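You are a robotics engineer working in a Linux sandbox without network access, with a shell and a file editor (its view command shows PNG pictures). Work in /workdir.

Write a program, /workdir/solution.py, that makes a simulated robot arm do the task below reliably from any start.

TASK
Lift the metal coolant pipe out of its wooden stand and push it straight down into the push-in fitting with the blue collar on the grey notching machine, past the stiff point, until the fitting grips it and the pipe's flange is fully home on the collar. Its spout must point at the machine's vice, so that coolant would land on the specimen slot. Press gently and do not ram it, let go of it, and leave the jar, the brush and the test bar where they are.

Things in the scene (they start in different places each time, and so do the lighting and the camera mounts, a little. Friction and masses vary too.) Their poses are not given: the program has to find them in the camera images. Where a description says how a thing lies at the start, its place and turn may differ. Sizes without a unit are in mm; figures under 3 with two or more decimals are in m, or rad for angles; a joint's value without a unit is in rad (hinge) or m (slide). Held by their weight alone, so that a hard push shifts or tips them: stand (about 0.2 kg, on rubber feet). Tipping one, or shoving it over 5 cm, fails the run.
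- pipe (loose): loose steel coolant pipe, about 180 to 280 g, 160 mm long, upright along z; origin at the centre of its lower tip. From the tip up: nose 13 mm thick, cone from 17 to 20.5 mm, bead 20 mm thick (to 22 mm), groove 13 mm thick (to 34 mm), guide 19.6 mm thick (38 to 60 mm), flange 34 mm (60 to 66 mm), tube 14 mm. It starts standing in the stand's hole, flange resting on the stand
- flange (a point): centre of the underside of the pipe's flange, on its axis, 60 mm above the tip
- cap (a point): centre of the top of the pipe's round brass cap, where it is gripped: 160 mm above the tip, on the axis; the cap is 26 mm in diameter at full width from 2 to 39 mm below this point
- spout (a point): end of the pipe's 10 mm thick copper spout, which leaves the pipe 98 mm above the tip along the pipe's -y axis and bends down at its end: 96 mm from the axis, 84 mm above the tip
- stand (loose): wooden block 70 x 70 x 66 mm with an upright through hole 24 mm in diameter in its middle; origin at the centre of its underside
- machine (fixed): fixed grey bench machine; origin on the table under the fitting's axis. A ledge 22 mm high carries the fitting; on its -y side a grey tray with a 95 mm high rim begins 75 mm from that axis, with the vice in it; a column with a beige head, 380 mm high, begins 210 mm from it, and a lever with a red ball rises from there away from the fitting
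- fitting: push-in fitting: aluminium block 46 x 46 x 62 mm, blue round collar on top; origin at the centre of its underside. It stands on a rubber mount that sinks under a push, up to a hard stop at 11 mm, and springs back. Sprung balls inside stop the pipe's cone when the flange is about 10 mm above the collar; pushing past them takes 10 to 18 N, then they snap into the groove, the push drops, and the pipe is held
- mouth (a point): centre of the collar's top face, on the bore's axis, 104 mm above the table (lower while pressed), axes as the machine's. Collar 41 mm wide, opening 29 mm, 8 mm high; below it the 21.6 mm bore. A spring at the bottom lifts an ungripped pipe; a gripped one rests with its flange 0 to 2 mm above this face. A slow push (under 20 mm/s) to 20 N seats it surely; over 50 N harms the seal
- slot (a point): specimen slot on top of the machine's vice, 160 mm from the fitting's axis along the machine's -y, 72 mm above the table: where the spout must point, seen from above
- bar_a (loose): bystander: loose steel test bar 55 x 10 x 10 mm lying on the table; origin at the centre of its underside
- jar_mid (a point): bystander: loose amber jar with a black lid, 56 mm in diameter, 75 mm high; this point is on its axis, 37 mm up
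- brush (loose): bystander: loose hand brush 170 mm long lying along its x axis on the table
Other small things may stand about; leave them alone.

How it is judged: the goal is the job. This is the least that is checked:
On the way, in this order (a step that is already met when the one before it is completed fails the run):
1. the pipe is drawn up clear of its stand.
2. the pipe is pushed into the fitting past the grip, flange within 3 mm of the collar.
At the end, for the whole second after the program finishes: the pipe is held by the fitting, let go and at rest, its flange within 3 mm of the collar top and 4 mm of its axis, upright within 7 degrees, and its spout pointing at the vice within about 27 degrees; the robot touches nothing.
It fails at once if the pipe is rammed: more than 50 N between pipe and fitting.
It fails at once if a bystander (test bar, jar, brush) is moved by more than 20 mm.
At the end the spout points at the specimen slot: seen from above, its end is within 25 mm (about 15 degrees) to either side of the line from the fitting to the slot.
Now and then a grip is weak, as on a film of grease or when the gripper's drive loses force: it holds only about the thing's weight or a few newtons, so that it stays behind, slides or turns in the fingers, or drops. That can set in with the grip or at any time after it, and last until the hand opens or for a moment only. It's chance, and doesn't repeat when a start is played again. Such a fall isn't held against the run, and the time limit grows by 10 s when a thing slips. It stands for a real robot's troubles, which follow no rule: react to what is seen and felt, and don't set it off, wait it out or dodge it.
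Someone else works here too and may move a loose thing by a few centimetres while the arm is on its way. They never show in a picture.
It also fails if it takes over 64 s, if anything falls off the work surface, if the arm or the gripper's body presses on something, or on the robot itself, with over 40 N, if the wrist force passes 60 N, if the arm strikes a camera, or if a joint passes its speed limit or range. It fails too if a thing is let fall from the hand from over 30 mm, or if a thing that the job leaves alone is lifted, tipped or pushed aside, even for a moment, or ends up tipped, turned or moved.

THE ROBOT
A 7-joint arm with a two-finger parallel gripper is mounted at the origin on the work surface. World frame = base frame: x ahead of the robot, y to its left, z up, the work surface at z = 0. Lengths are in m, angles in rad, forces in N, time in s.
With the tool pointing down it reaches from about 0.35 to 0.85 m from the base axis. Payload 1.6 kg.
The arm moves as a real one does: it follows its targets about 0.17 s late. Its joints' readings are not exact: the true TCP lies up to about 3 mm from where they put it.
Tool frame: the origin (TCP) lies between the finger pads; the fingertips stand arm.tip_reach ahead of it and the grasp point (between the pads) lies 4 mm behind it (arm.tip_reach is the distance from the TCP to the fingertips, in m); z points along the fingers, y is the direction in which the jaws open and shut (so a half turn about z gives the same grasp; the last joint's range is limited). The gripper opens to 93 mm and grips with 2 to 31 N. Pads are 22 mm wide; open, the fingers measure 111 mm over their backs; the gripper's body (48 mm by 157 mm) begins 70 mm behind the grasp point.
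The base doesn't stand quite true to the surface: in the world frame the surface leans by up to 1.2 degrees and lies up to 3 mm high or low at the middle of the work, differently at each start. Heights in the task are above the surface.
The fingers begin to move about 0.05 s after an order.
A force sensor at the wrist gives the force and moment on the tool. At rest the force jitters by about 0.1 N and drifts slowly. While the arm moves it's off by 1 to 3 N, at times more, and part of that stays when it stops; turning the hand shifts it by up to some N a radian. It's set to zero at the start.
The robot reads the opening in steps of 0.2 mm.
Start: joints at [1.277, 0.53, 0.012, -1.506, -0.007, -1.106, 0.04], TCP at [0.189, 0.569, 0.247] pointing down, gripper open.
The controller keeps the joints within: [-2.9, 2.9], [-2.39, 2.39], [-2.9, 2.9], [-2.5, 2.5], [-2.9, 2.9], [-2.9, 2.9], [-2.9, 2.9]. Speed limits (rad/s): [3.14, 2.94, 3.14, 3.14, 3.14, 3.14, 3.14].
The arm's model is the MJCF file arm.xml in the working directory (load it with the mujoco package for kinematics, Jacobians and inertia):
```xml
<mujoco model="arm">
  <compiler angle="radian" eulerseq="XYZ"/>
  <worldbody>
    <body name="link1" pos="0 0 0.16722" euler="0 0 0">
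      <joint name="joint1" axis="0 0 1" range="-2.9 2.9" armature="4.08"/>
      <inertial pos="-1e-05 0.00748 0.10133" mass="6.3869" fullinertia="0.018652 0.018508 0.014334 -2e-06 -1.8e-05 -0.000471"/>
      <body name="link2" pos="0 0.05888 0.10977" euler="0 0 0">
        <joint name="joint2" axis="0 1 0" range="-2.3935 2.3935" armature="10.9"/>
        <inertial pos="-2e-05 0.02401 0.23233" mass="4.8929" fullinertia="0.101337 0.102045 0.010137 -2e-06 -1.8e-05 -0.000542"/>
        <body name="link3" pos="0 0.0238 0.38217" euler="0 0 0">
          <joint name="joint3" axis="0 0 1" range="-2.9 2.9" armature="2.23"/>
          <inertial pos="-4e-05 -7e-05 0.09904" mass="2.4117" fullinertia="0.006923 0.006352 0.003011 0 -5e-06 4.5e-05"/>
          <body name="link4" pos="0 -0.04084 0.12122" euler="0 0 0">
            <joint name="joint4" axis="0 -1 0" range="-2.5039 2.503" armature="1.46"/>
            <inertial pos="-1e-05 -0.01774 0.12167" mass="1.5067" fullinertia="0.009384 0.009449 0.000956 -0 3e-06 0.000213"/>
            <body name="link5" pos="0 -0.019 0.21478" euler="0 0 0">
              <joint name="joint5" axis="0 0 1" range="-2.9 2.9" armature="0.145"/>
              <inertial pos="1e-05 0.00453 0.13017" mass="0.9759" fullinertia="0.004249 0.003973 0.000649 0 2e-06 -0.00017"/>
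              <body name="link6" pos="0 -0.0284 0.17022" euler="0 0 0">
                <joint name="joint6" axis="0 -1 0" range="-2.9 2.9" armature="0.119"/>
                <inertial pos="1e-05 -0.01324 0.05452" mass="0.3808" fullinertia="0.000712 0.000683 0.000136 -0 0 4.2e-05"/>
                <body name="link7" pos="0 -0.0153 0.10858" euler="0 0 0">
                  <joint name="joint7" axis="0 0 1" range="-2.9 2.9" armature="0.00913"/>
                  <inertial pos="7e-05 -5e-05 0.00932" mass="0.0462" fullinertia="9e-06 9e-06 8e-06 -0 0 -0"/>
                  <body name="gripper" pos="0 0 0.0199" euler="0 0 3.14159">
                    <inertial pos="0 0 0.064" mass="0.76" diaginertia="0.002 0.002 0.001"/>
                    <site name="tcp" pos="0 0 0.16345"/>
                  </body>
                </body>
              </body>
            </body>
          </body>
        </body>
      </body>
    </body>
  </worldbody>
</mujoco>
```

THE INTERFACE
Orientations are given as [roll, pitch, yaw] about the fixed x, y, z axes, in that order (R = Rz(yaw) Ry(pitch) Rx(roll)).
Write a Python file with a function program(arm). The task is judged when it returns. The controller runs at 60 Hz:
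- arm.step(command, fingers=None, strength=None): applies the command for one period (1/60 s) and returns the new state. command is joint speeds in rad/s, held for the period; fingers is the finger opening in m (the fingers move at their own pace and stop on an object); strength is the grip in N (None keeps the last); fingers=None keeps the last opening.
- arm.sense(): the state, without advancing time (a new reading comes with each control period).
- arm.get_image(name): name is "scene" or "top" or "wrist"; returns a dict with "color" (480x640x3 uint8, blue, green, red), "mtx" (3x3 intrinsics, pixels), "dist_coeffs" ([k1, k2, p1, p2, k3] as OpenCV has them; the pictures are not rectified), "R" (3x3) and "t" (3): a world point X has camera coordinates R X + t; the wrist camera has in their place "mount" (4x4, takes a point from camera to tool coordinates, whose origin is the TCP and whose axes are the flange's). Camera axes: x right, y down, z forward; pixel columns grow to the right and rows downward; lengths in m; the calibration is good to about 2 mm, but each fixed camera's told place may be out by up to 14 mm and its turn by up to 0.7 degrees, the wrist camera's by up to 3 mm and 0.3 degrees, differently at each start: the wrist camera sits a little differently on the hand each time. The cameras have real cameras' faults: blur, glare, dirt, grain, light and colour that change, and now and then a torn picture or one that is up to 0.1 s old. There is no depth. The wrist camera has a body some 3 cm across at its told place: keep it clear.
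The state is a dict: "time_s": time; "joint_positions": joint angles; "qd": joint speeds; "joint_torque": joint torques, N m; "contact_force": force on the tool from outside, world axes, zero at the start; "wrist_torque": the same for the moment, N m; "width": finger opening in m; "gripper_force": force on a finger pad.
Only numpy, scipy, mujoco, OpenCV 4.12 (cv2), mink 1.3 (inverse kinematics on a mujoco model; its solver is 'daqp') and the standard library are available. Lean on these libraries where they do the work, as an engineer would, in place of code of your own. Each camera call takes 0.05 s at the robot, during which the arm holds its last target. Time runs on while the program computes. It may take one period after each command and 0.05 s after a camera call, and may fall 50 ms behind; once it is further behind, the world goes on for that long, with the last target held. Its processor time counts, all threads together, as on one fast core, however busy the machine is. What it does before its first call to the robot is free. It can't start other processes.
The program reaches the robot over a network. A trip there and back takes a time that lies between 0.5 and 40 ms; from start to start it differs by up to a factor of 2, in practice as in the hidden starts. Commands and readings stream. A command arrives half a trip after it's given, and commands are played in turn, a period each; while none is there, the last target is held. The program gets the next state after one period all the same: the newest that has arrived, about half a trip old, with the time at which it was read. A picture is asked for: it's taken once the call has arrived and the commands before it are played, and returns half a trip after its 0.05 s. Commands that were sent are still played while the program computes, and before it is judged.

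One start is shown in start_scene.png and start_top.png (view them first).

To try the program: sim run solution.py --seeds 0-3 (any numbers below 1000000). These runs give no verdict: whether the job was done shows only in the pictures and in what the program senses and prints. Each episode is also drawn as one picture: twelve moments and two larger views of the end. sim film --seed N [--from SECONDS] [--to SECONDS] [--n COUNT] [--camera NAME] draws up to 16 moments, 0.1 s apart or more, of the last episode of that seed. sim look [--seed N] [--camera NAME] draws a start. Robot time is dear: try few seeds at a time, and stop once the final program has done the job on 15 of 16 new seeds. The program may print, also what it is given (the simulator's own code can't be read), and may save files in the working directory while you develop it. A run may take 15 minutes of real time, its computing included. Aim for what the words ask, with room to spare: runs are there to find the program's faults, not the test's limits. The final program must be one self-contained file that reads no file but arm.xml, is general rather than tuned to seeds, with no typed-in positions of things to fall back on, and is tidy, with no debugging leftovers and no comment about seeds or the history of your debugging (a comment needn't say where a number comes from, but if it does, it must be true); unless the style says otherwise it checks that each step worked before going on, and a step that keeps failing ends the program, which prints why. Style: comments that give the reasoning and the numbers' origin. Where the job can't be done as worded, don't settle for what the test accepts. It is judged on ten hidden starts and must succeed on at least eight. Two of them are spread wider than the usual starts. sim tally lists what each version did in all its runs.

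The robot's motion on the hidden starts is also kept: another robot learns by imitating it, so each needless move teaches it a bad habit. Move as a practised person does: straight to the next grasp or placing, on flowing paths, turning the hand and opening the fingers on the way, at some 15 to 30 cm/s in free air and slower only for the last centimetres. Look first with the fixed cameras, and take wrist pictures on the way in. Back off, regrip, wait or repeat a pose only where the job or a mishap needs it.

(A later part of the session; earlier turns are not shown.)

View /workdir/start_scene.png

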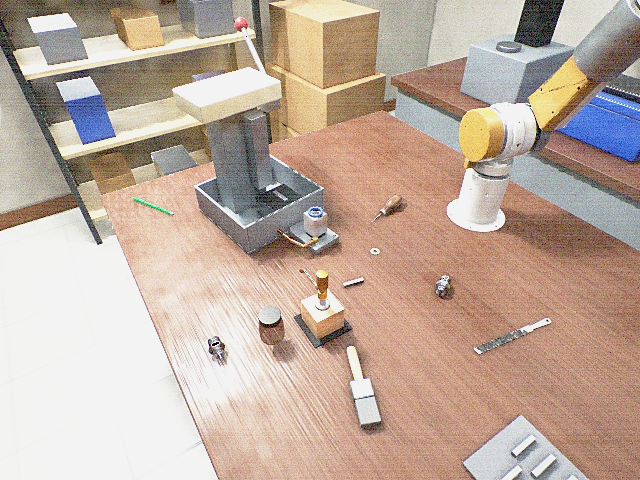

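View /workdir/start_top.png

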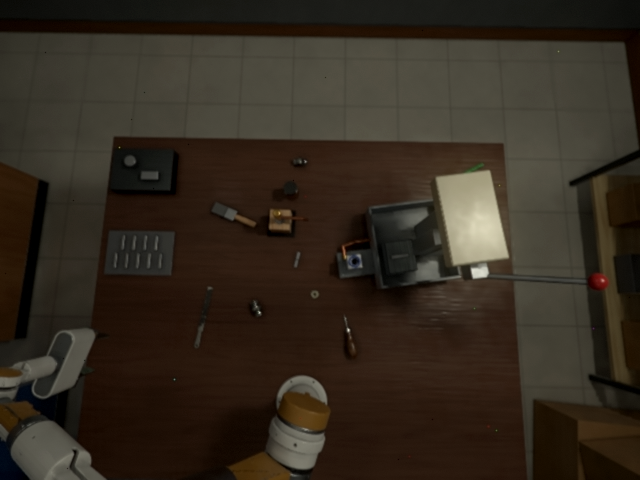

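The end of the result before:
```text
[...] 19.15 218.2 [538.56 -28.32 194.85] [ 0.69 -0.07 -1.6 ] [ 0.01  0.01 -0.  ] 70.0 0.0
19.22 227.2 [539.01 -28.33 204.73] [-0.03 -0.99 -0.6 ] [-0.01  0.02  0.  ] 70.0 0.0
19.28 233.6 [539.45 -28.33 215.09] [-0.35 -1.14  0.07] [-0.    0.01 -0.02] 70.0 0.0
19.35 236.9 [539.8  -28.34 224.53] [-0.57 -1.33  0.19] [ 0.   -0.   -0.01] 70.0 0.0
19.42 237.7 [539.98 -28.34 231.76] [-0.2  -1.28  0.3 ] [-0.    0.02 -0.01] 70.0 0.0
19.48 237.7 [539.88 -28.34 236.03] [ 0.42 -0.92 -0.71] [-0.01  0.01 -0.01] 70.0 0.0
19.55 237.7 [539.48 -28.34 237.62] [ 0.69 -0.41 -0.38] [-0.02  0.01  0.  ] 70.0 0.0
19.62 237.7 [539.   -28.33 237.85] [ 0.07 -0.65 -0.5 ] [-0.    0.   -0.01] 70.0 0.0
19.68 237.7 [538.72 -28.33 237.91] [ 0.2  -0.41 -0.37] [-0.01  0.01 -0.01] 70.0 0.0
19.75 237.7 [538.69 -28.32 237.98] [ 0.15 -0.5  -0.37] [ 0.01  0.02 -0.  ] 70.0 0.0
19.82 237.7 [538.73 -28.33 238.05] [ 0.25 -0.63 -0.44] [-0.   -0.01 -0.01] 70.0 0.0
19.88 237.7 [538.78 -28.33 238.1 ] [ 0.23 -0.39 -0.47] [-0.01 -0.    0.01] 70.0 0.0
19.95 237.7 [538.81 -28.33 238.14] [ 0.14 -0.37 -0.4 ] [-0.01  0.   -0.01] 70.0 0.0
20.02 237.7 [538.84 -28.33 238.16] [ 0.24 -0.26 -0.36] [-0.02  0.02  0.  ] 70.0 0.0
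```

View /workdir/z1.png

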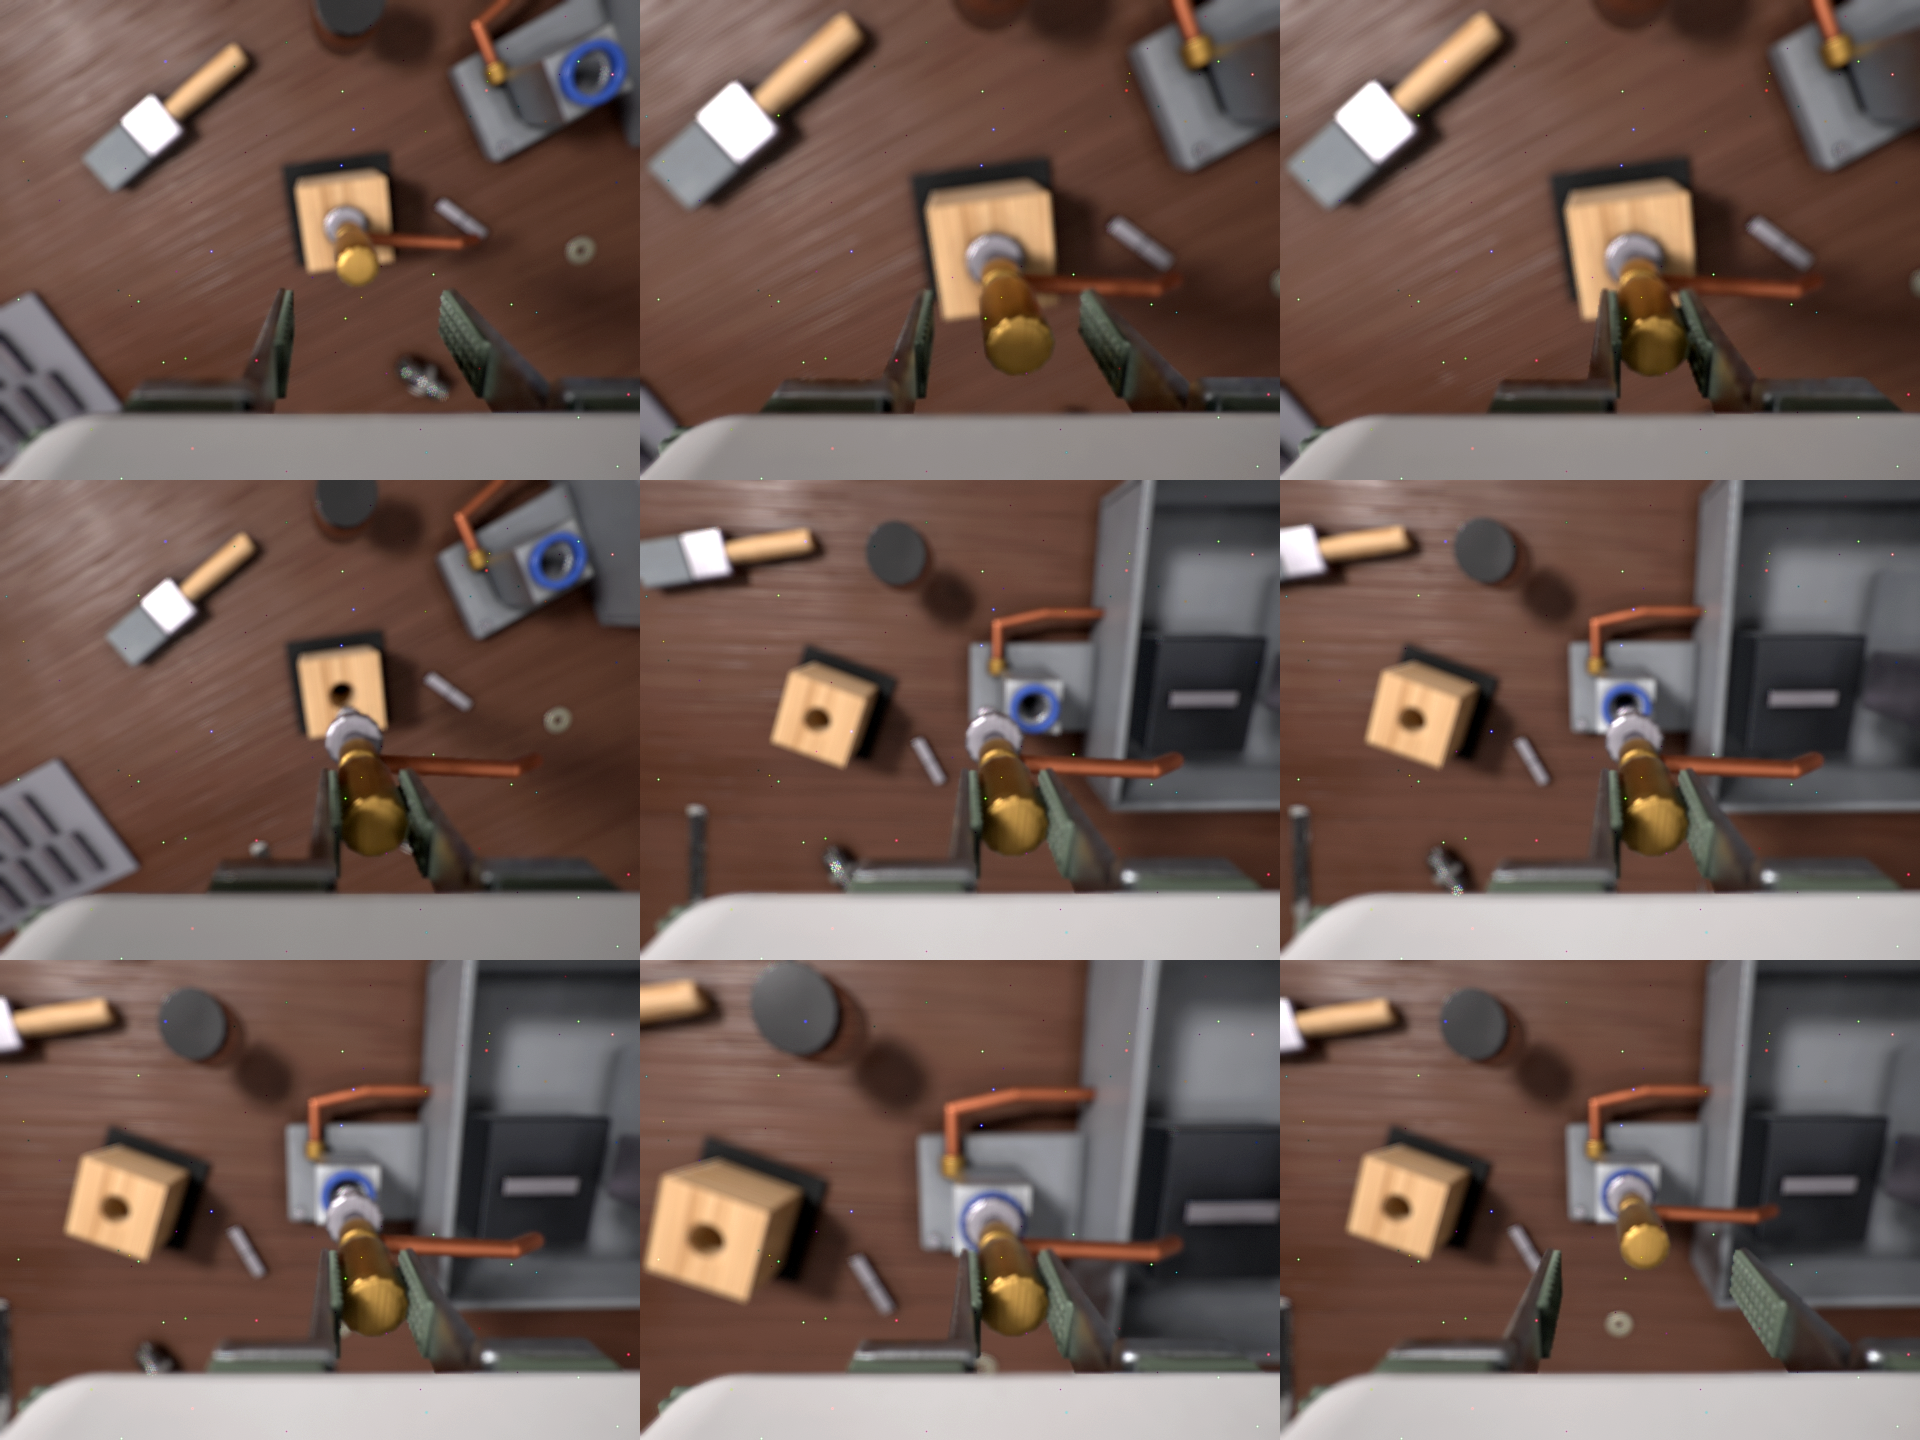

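```bash
cd /workdir; cat > vis.py <<'E'
from collections import namedtuple

import cv2
import mink
import mujoco
import numpy as np
from scipy.spatial.transform import Rotation

cv2.setNumThreads(1)  # all threads' time is charged, so more threads gain nothing

# ---------------------------------------------------------------- geometry

UP = np.array([0.0, 0.0, 1.0])


def pose_of(position, yaw=0.0):
    pose = np.eye(4)
    c, s = np.cos(yaw), np.sin(yaw)
    pose[:2, :2] = [[c, -s], [s, c]]
    pose[:3, 3] = position
    return pose


def yaw_of(pose):
    return np.arctan2(pose[1, 0], pose[0, 0])


def wrap(angle):
    return (angle + np.pi) % (2 * np.pi) - np.pi


def place(pose, points):
    return np.asarray(points) @ pose[:3, :3].T + pose[:3, 3]


def box(x, y, z):
    """Corners in m, from a list of values in mm for each axis."""
    return np.array([[i, j, k] for i in x for j in y for k in z]) / 1000


def rod(radius, start, end):
    """Points in m on the two rims of a cylinder given in mm."""
    axis = np.subtract(end, start) if start != end else UP
    u, v = np.linalg.svd([axis])[2][1:]
    turn = np.linspace(0, 2 * np.pi, 32, endpoint=False)[:, None]
    rim = radius * (np.cos(turn) * u + np.sin(turn) * v)
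    return np.vstack([rim + start, rim + end]) / 1000


def drum(radius, low, high):
    return rod(radius, (0, 0, low), (0, 0, high))


# A thing is a list of convex parts, topmost first, since all cameras look down.
# `tint` (blue, green, red) is how a part's colour differs from what surrounds
# it: ANY if that depends on the background, None if its outline isn't used.
# A `solid` part hides the parts after it.
Part = namedtuple("Part", "points tint solid", defaults=(None, True))
ANY = (0.0, 0.0, 0.0)
BLUE, NOT_BLUE = (1.6, -0.5, -1.1), (-1.6, 0.5, 1.1)
BRASS, COPPER, WOOD = (-0.7, 0.9, 0.4), (-0.6, -0.7, 1.4), (0.0, 0.7, 0.7)
LIGHT, DARK = (0.6, 0.6, 0.6), (-0.3, -0.5, -0.8)

# Sizes are the task's; those of the spout's ferrule and bend, the mat, ledge,
# tray, strip, head and fingers were measured in rectified pictures.
PIPE_LENGTH, FLANGE = 0.160, 0.060  # cap top and flange underside above the tip
STAND_TOP, MOUTH = 0.066, 0.104     # above the table
# The pipe's frame is at its flange, so that it coincides with the stand's (at
# the block's top) or the machine's (at the mouth) when the pipe sits in them.
CAP_TOP = [Part(drum(12.5, 99, 99), BRASS, False)]
SHAFT = [Part(drum(13, 61, 98), ANY), Part(drum(10, 29, 47)), Part(drum(7, 6, 61))]
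SPOUT = [Part(rod(5, (0, -10, 38), (0, -82, 38)), COPPER),
         Part(rod(5, (0, -82, 38), (0, -96, 24)))]
RIM = [Part(drum(17, 1, 5), ANY)]
PLUG = [Part(drum(9.8, -40, 0), ANY), Part(drum(6.5, -60, -40), ANY)]
PIPE = CAP_TOP + SHAFT + SPOUT + RIM
BLOCK = [Part(box((-35, 35), (-35, 35), (0,)), WOOD, False)]
MAT = [Part(box((-50, 50), (-50, 50), (-64,)), DARK)]
STAND = BLOCK + [Part(box((-35, 35), (-35, 35), (-63, 0)), WOOD)] + MAT
COLLAR = [Part(drum(13.5, -4, -4), NOT_BLUE, False), Part(drum(20.3, -5, -3), BLUE, False)]
HEAD = [Part(box((-70, 170), (-370, -210), (276,)), LIGHT)]
TRAY = [Part(box((-95, 185), (-355, -75), (-9,)), ANY, False),
        Part(box((-89, 179), (-349, -81), (-9,)), DARK, False),
        Part(box((-6, 6), (-190, -130), (-32,)), LIGHT, False)]
FITTING = [Part(box((-23, 23), (-23, 23), (-8,)), ANY, False),
           Part(box((-23, 23), (-23, 23), (-70, -8)))]
LEDGE = [Part(box((-45, 45), (-75, 50), (-82,)), ANY)]
MACHINE = COLLAR + TRAY + FITTING + LEDGE


def unseen(parts):
    """The same parts, only as things that hide others."""
    return [Part(part.points) for part in parts if part.solid]


def hand_parts(width):
    half = 500 * width
    fingers = [np.vstack([box((-11, 11), (side * half, side * (half + 8)), (8,)),
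                          box((-12, 12), (side * half, side * (half + 14)), (-50,))])
               for side in (-1, 1)]
    return [Part(points) for points in fingers + [box((-20, 14), (-80, 80), (-60, -50))]]


# ------------------------------------------------------------------ vision

Edges = namedtuple("Edges", "points along tints")
Fit = namedtuple("Fit", "pose support")


class View:
    """One picture with its camera's pose, and the matching of outlines to it.

    Exposure and colour vary too much for thresholds, so things are found by
    how well their projected outlines lie on the picture's colour edges.
    """

    def __init__(self, shot, tool=None, width=None):
        image = cv2.medianBlur(shot["color"], 3).astype(np.float32)  # hot pixels
        self.matrix = np.array(shot["mtx"], float)
        self.tool = tool
        if tool is None:
            self.rotation, self.shift = np.array(shot["R"]), np.array(shot["t"])
        else:
            # The wrist lens blurs over some 5 pixels: half the size loses nothing.
            image = cv2.pyrDown(image)
            self.matrix[:2] /= 2
            to_camera = np.linalg.inv(tool @ shot["mount"])
            self.rotation, self.shift = to_camera[:3, :3], to_camera[:3, 3]
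        image = cv2.undistort(image, self.matrix, np.array(shot["dist_coeffs"], float))
        self.hidden = np.zeros(image.shape[:2], np.uint8)
        if tool is not None:
            self.edges(hand_parts(width), tool, self.hidden)
        level = np.median(image[::4, ::4][self.hidden[::4, ::4] == 0]) + 1
        self.image = cv2.GaussianBlur(image, (0, 0), 0.7) / np.float32(level)
        self.slopes = [cv2.Sobel(self.image, -1, dx, 1 - dx, scale=1 / 8) for dx in (1, 0)]
        # An edge counts in full once it stands well above the grain.
        grain = np.median(np.linalg.norm(self.slopes[0][::4, ::4], axis=2))
        self.faint = np.float32(0.04 + 3 * grain)

    def project(self, points):
        local = points @ (self.matrix @ self.rotation).T + self.matrix @ self.shift
        return (local[..., :2] / np.maximum(local[..., 2:], 0.02)).astype(np.float32)

    def edges(self, parts, pose, hidden=None, spacing=3.0):
        """Points along the visible outlines; `hidden` collects what the parts cover."""
        hidden = self.hidden.copy() if hidden is None else hidden
        found = [(np.zeros((0, 3)),) * 3]
        for part in parts:
            points = place(pose, part.points)
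            pixels = self.project(points)
            hull = cv2.convexHull(pixels, returnPoints=False)[:, 0]
            if part.tint is not None:
                loop = np.append(hull, hull[0])
                run = np.append(0, np.cumsum(np.linalg.norm(np.diff(pixels[loop], axis=0), axis=1)))
                marks = np.arange(spacing / 2, min(run[-1], 2000), spacing)
                side = np.searchsorted(run, marks) - 1
                along = np.diff(points[loop], axis=0)[side]
                share = (marks - run[side]) / np.diff(run)[side]
                spots = points[loop][side] + along * share[:, None]
                u, v = np.round(self.project(spots)).astype(int).T
                keep = (u > 3) & (v > 3) & (u < hidden.shape[1] - 4) & (v < hidden.shape[0] - 4)
                keep[keep] = hidden[v[keep], u[keep]] == 0
                along *= 0.001 / np.linalg.norm(along, axis=1, keepdims=True)
                found.append((spots[keep], along[keep], np.tile(part.tint, (keep.sum(), 1))))
            if part.solid:
                outline = np.round(pixels[hull]).astype(np.int32)
                cv2.fillConvexPoly(hidden, outline, 1)
                cv2.polylines(hidden, [outline], True, 1, 2)
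        return Edges(*(np.vstack(column) for column in zip(*found)))

    def inward(self, points, along):
        step = self.project(points + along) - self.project(points)
        return step[:, ::-1] * np.float32([-1, 1]) / (np.linalg.norm(step, axis=1, keepdims=True) + 1e-9)

    def contrast(self, pixels, normals, tints):
        """Edge strength at pixels[trial, point], across and along the outline."""
        du, dv = (cv2.remap(slope, pixels, None, cv2.INTER_LINEAR) for slope in self.slopes)
        nu, nv = normals[:, :1], normals[:, 1:]
        across, along = du * nu + dv * nv, dv * nu - du * nv
        size = lambda slope: np.sqrt(np.einsum("...c,...c", slope, slope))
        tinted = np.einsum("knc,nc->kn", across, tints.astype(np.float32))
        return np.where(tints.any(axis=1), tinted, size(across)), size(along)

    def score(self, edges, centre, offsets, yaws=(0.0,)):
        """Edge evidence[yaw, offset] for the outline turned about `centre`, then shifted."""
        scores = np.zeros((len(yaws), len(offsets)))
        for row, yaw in enumerate(yaws if len(edges.points) else ()):
            turn = pose_of(centre, yaw)
            points = place(turn, edges.points - centre)
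            normals = self.inward(points, edges.along @ turn[:3, :3].T)
            across, along = self.contrast(self.project(points + offsets[:, None]), normals, edges.tints)
            strength = np.maximum(across - 0.5 * along, 0)
            scores[row] = (strength / (strength + self.faint)).sum(axis=1)
        return scores

    def fit(self, parts, prior, spread, start=None, behind=(), reaches=(4, 3, 2, 2)):
        """Robust Gauss-Newton fit of a pose to the nearest edges.

        `spread` is the prior's standard deviation along and about the thing's
        own axes, `behind` lists (parts, pose) that may hide it. `support` is the
        share of the visible outline that ends up on an edge.
        """
        covered = self.hidden.copy()
        for other, where in behind:
            self.edges(unseen(other), where, covered)
        pose = (prior if start is None else start).copy()
        for reach in reaches:
            points, along, tints = self.edges(parts, pose, covered.copy(), 2.0)
            if len(points) < 15:
                return Fit(pose, 0.0)
            pixels, normals = self.project(points), self.inward(points, along)
            steps = np.arange(-reach - 0.5, reach + 0.6, 0.5, dtype=np.float32)
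            profile, sideways = self.contrast(pixels + steps[:, None, None] * normals, normals, tints)
            left, mid, right = profile[:-2], profile[1:-1], profile[2:]
            clean = np.maximum(mid - 0.5 * sideways[1:-1], 0)
            peaks = np.where((mid >= left) & (mid > right), clean / (clean + self.faint), 0)
            best = (peaks * np.exp(-(steps[1:-1, None] / reach) ** 2)).argmax(axis=0), np.arange(len(points))
            bend = np.maximum(2 * mid[best] - left[best] - right[best], 1e-6)
            miss = steps[1:-1][best[0]] + 0.25 * np.clip((right[best] - left[best]) / bend, -1, 1)
            # How far each point moves along its normal as the pose changes.
            pull = np.c_[normals, -(normals * pixels).sum(axis=1)] @ self.matrix @ self.rotation
            pull = pull @ pose[:3, :3] / (points @ self.rotation[2] + self.shift[2])[:, None]
            jacobian = np.c_[pull, np.cross((points - pose[:3, 3]) @ pose[:3, :3], pull)]
            back = np.linalg.inv(pose) @ prior
            to_prior = np.r_[back[:3, 3], Rotation.from_matrix(back[:3, :3]).as_rotvec()]
            stiffness = 1 / np.square(spread)
            change = np.zeros(6)
            for scale in (reach / 2, reach / 3, reach / 4):
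                weighted = jacobian.T * (peaks[best] / (1 + ((miss - jacobian @ change) / scale) ** 2))
                change = np.linalg.solve(weighted @ jacobian + np.diag(stiffness),
                                         weighted @ miss + stiffness * to_prior)
            pose[:3, 3] += pose[:3, :3] @ change[:3]
            pose[:3, :3] = pose[:3, :3] @ Rotation.from_rotvec(change[3:]).as_matrix()
        return Fit(pose, np.mean((np.abs(miss - jacobian @ change) < 0.8) & (peaks[best] > 0.3)))

    def blobs(self, tint, height, inner, outer):
        """Over the table's GRID: how much a disc at `height` outdoes its surround in a tint."""
        plane = np.c_[self.rotation[:, 1] * CELL, self.rotation[:, 0] * CELL,
                      self.rotation @ [*GRID[0, 0], height] + self.shift]
        shade = np.log(self.image + 0.2) @ np.float32(tint)
        flat = cv2.warpPerspective(shade, self.matrix @ plane, GRID.shape[1::-1],
                                   flags=cv2.INTER_LINEAR | cv2.WARP_INVERSE_MAP,
                                   borderValue=float(np.median(shade[::4, ::4])))
        near, wide = (cv2.GaussianBlur(flat, (0, 0), size / CELL) for size in (inner, outer))
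        return near - np.maximum(wide, np.median(flat))


# The part of the table that the arm can reach in front of it.
CELL = 0.004
GRID = np.stack(np.meshgrid(np.arange(0.2, 0.9, CELL), np.arange(-0.7, 0.7, CELL), indexing="ij"), -1)
REACHABLE = np.abs(np.linalg.norm(GRID, axis=2) - 0.6) < 0.28


def lattice(radius, step):
    """Level offsets that fill a disc."""
    line = np.arange(-round(radius / step), round(radius / step) + 1) * step
    offsets = np.array([[x, y, 0] for x in line for y in line])
    return offsets[np.linalg.norm(offsets, axis=1) <= radius + step / 2]


def strongest(heat, count, allowed=REACHABLE):
    """Places of the highest separate peaks of a map over GRID."""
    heat = np.where(allowed, heat, -np.inf)
    for _ in range(count):
        spot = GRID[np.unravel_index(heat.argmax(), heat.shape)]
        heat[np.linalg.norm(GRID - spot, axis=2) < 0.05] = -np.inf
        yield spot


def match_stand(view, centre, radius, step):
    """Best place and turn near `centre` for the stand with the pipe in it."""
    offsets, yaws = lattice(radius, step), np.arange(8) * np.pi / 16
    pose = pose_of(centre)
    scores = view.score(view.edges(BLOCK + MAT, pose, view.hidden * 0, 4.0), centre, offsets, yaws)
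    scores += view.score(view.edges(CAP_TOP + SHAFT + RIM, pose, spacing=3.0), centre, offsets)
    row, column = np.unravel_index(scores.argmax(), scores.shape)
    return scores.max(), pose_of(centre + offsets[column], yaws[row])


def match_machine(view, centre, radius):
    """Best place for the collar near `centre`, then the machine's turn about it."""
    offsets, yaws = lattice(radius, 0.002), np.radians(np.arange(-180, 180, 2))
    scores = view.score(view.edges(COLLAR, pose_of(centre), spacing=1.5), centre, offsets)[0]
    centre = centre + offsets[scores.argmax()]
    edges = view.edges(TRAY + LEDGE + HEAD, pose_of(centre), view.hidden * 0, 5.0)
    turns = view.score(edges, centre, lattice(0.003, 0.003), yaws).max(axis=1)
    return scores.max() + turns.max(), pose_of(centre, yaws[turns.argmax()])


def spout_scores(view, pipe, turns):
    """Edge evidence for the spout at each turn about the pipe's axis."""
    covered = view.hidden.copy()
    view.edges(unseen(SHAFT), pipe, covered)
    return np.array([view.score(view.edges(SPOUT[:1], pipe @ pose_of(0, turn), covered.copy(), 2.0),
                                pipe[:3, 3], np.zeros((1, 3)))[0, 0] for turn in turns])


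def survey(views, tint, height, sizes, match):
    """Poses of a thing in each fixed view: colour proposes places, outlines decide."""
    # The cameras' told poses may disagree by 3 cm on the table, hence the dilation.
    heat = sum(cv2.dilate(view.blobs(tint, height, *sizes), np.ones((7, 7))) for view in views)
    trials = [[match(view, np.array([*spot, height])) for view in views]
              for spot in strongest(cv2.GaussianBlur(heat, (0, 0), 2), 3)]
    return trials
E
cat > t1.py <<'E'
from vis import *
import pickle,time
np.set_printoptions(precision=3,suppress=True,linewidth=200)
D=pickle.load(open('fixed.pk','rb'))
def draw(v,items,c,half,z=3):
    im=np.clip(v.image*90,0,255).astype(np.uint8); im=cv2.resize(im,None,fx=z,fy=z,interpolation=cv2.INTER_CUBIC)
    for parts,pose in items:
        for u in v.project(v.edges(parts,pose,spacing=2).points): cv2.circle(im,tuple(np.round((u+0.5)*z-0.5).astype(int).tolist()),1 if z>3 else 0,(0,255,0),-1)
    if c is None: return im
    u=(v.project(c)+0.5)*z
    return cv2.getRectSubPix(im,(2*half*z,2*half*z),(float(u[0]),float(u[1])))
if __name__=='__main__':
  A=[];B=[]
  for k,d in enumerate(D):
    t=time.process_time(); vs=[View(d[n]) for n in('scene','top')]; t1=time.process_time()
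    S=survey(vs,(-1,1.5,0),STAND_TOP,(0.016,0.04),lambda v,c:match_stand(v,c,0.03,0.003));t2=time.process_time()
    Mc=survey(vs,(1,-.5,-.5),MOUTH,(0.009,0.025),lambda v,c:match_machine(v,c,0.03));t3=time.process_time()
    print(k,np.round([t1-t,t2-t1,t3-t2],2),[[round(s) for s,_ in tr] for tr in S],[[round(s) for s,_ in tr] for tr in Mc],end=' ')
    s=max(S,key=lambda tr:sum(a for a,_ in tr)); m=max(Mc,key=lambda tr:sum(a for a,_ in tr))
    turns=np.radians(np.arange(-180,180,4)); sp=[spout_scores(v,pose_of(p[:3,3]),turns) for v,(_,p) in zip(vs,s)]
    y=turns[sum(sp).argmax()]
    print(np.array([np.degrees(yaw_of(p)) for _,p in m]),np.degrees([turns[a.argmax()] for a in sp]+[y]),(s[0][1]-s[1][1])[:2,3],(m[0][1]-m[1][1])[:2,3],round(time.process_time()-t3,2))
    A+=[draw(v,[(PIPE,pose_of(p[:3,3],y)),(STAND,p)],p[:3,3],36) for v,(_,p) in zip(vs,s)]
    B+=[draw(v,[(HEAD+MACHINE,p)],place(p,[0.03,-0.13,0]),100,2) for v,(_,p) in zip(vs,m)]
  cv2.imwrite('z1.png',np.vstack([np.hstack(A[i:i+8]) for i in range(0,32,8)]))
  cv2.imwrite('z2.png',np.vstack([np.hstack(B[i:i+4]) for i in range(0,12,4)]))
E
OMP_NUM_THREADS=1 python t1.py
```

View /workdir/z1.png

View /workdir/z2.png

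```text
0 [0.04 0.18 0.58] [[28, 38], [52, 34], [16, 15]] [[119, 147], [45, 47], [42, 39]] [-14. -14.] [-36. -32. -36.] [-0.024 -0.006] [-0.026 -0.01 ] 0.1
1 [0.04 0.2  0.65] [[71, 42], [38, 38], [11, 20]] [[125, 134], [59, 44], [102, 56]] [12. 14.] [-16. -12. -16.] [ 0.024 -0.015] [ 0.022 -0.01 ] 0.09
2 [0.03 0.22 0.68] [[63, 38], [48, 40], [37, 36]] [[126, 148], [60, 59], [52, 51]] [2. 2.] [-32. -36. -32.] [0.    0.015] [0.006 0.016] 0.1
3 [0.03 0.2  0.36] [[57, 45], [50, 45], [70, 36]] [[118, 139], [63, 50], [97, 61]] [-12. -12.] [ 60. -60. -60.] [-0.009  0.003] [-0.012  0.026] 0.06
4 [0.02 0.17 0.6 ] [[60, 41], [57, 32], [46, 30]] [[186, 129], [56, 61], [36, 52]] [-12. -12.] [ 80. -32. -32.] [-0.006 -0.006] [-0.002 -0.012] 0.07
5 [0.02 0.12 0.35] [[50, 36], [47, 36], [18, 23]] [[115, 139], [45, 53], [33, 39]] [-6. -8.] [ 80. -56. -56.] [ 0.003 -0.009] [ 0.008 -0.008] 0.05
6 [0.02 0.21 0.67] [[64, 35], [38, 35], [23, 33]] [[156, 127], [48, 51], [51, 45]] [-2. -2.] [0. 4. 4.] [0.012 0.006] [0.01 0.  ] 0.09
7 [0.03 0.2  0.67] [[69, 42], [65, 42], [67, 30]] [[112, 155], [46, 49], [53, 49]] [-6. -8.] [-12.  -4.  -8.] [-0.009  0.009] [-0.01   0.012] 0.09
8 [0.03 0.21 0.67] [[62, 41], [34, 40], [26, 24]] [[124, 148], [63, 50], [52, 47]] [8. 8.] [ 60. -36.  28.] [0.009 0.006] [0.006 0.006] 0.1
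9 [0.02 0.13 0.36] [[65, 30], [63, 29], [48, 16]] [[117, 94], [64, 40], [61, 40]] [8. 8.] [ 40. -16. -16.] [-0.015  0.006] [-0.018  0.008] 0.07
10 [0.02 0.15 0.41] [[68, 39], [64, 39], [29, 25]] [[110, 131], [45, 40], [44, 45]] [-10. -10.] [-4.  0. -4.] [0.    0.009] [0.002 0.012] 0.07
11 [0.02 0.18 0.56] [[75, 29], [72, 20], [28, 26]] [[143, 118], [62, 37], [48, 43]] [-14. -14.] [ 72. -32. -32.] [ 0.015 -0.003] [ 0.01  -0.008] 0.09
12 [0.03 0.19 0.62] [[61, 38], [46, 36], [26, 17]] [[138, 129], [60, 57], [58, 43]] [-10. -10.] [ 72. -32. -32.] [0.003 0.   ] [ 0.004 -0.004] 0.09
13 [0.03 0.2  0.58] [[41, 38], [62, 36], [25, 22]] [[143, 120], [59, 45], [56, 50]] [-8. -8.] [-20. -16. -20.] [-0.015 -0.006] [-0.02  -0.004] 0.09
14 [0.03 0.2  0.6 ] [[66, 42], [61, 41], [21, 16]] [[108, 132], [47, 59], [47, 60]] [10. 10.] [-32. -24. -28.] [0.015 0.   ] [0.006 0.   ] 0.09
15 [0.03 0.21 0.59] [[64, 40], [49, 38], [34, 27]] [[108, 120], [59, 52], [43, 49]] [-12. -14.] [0. 4. 4.] [0.003 0.003] [-0.004  0.01 ] 0.09
```

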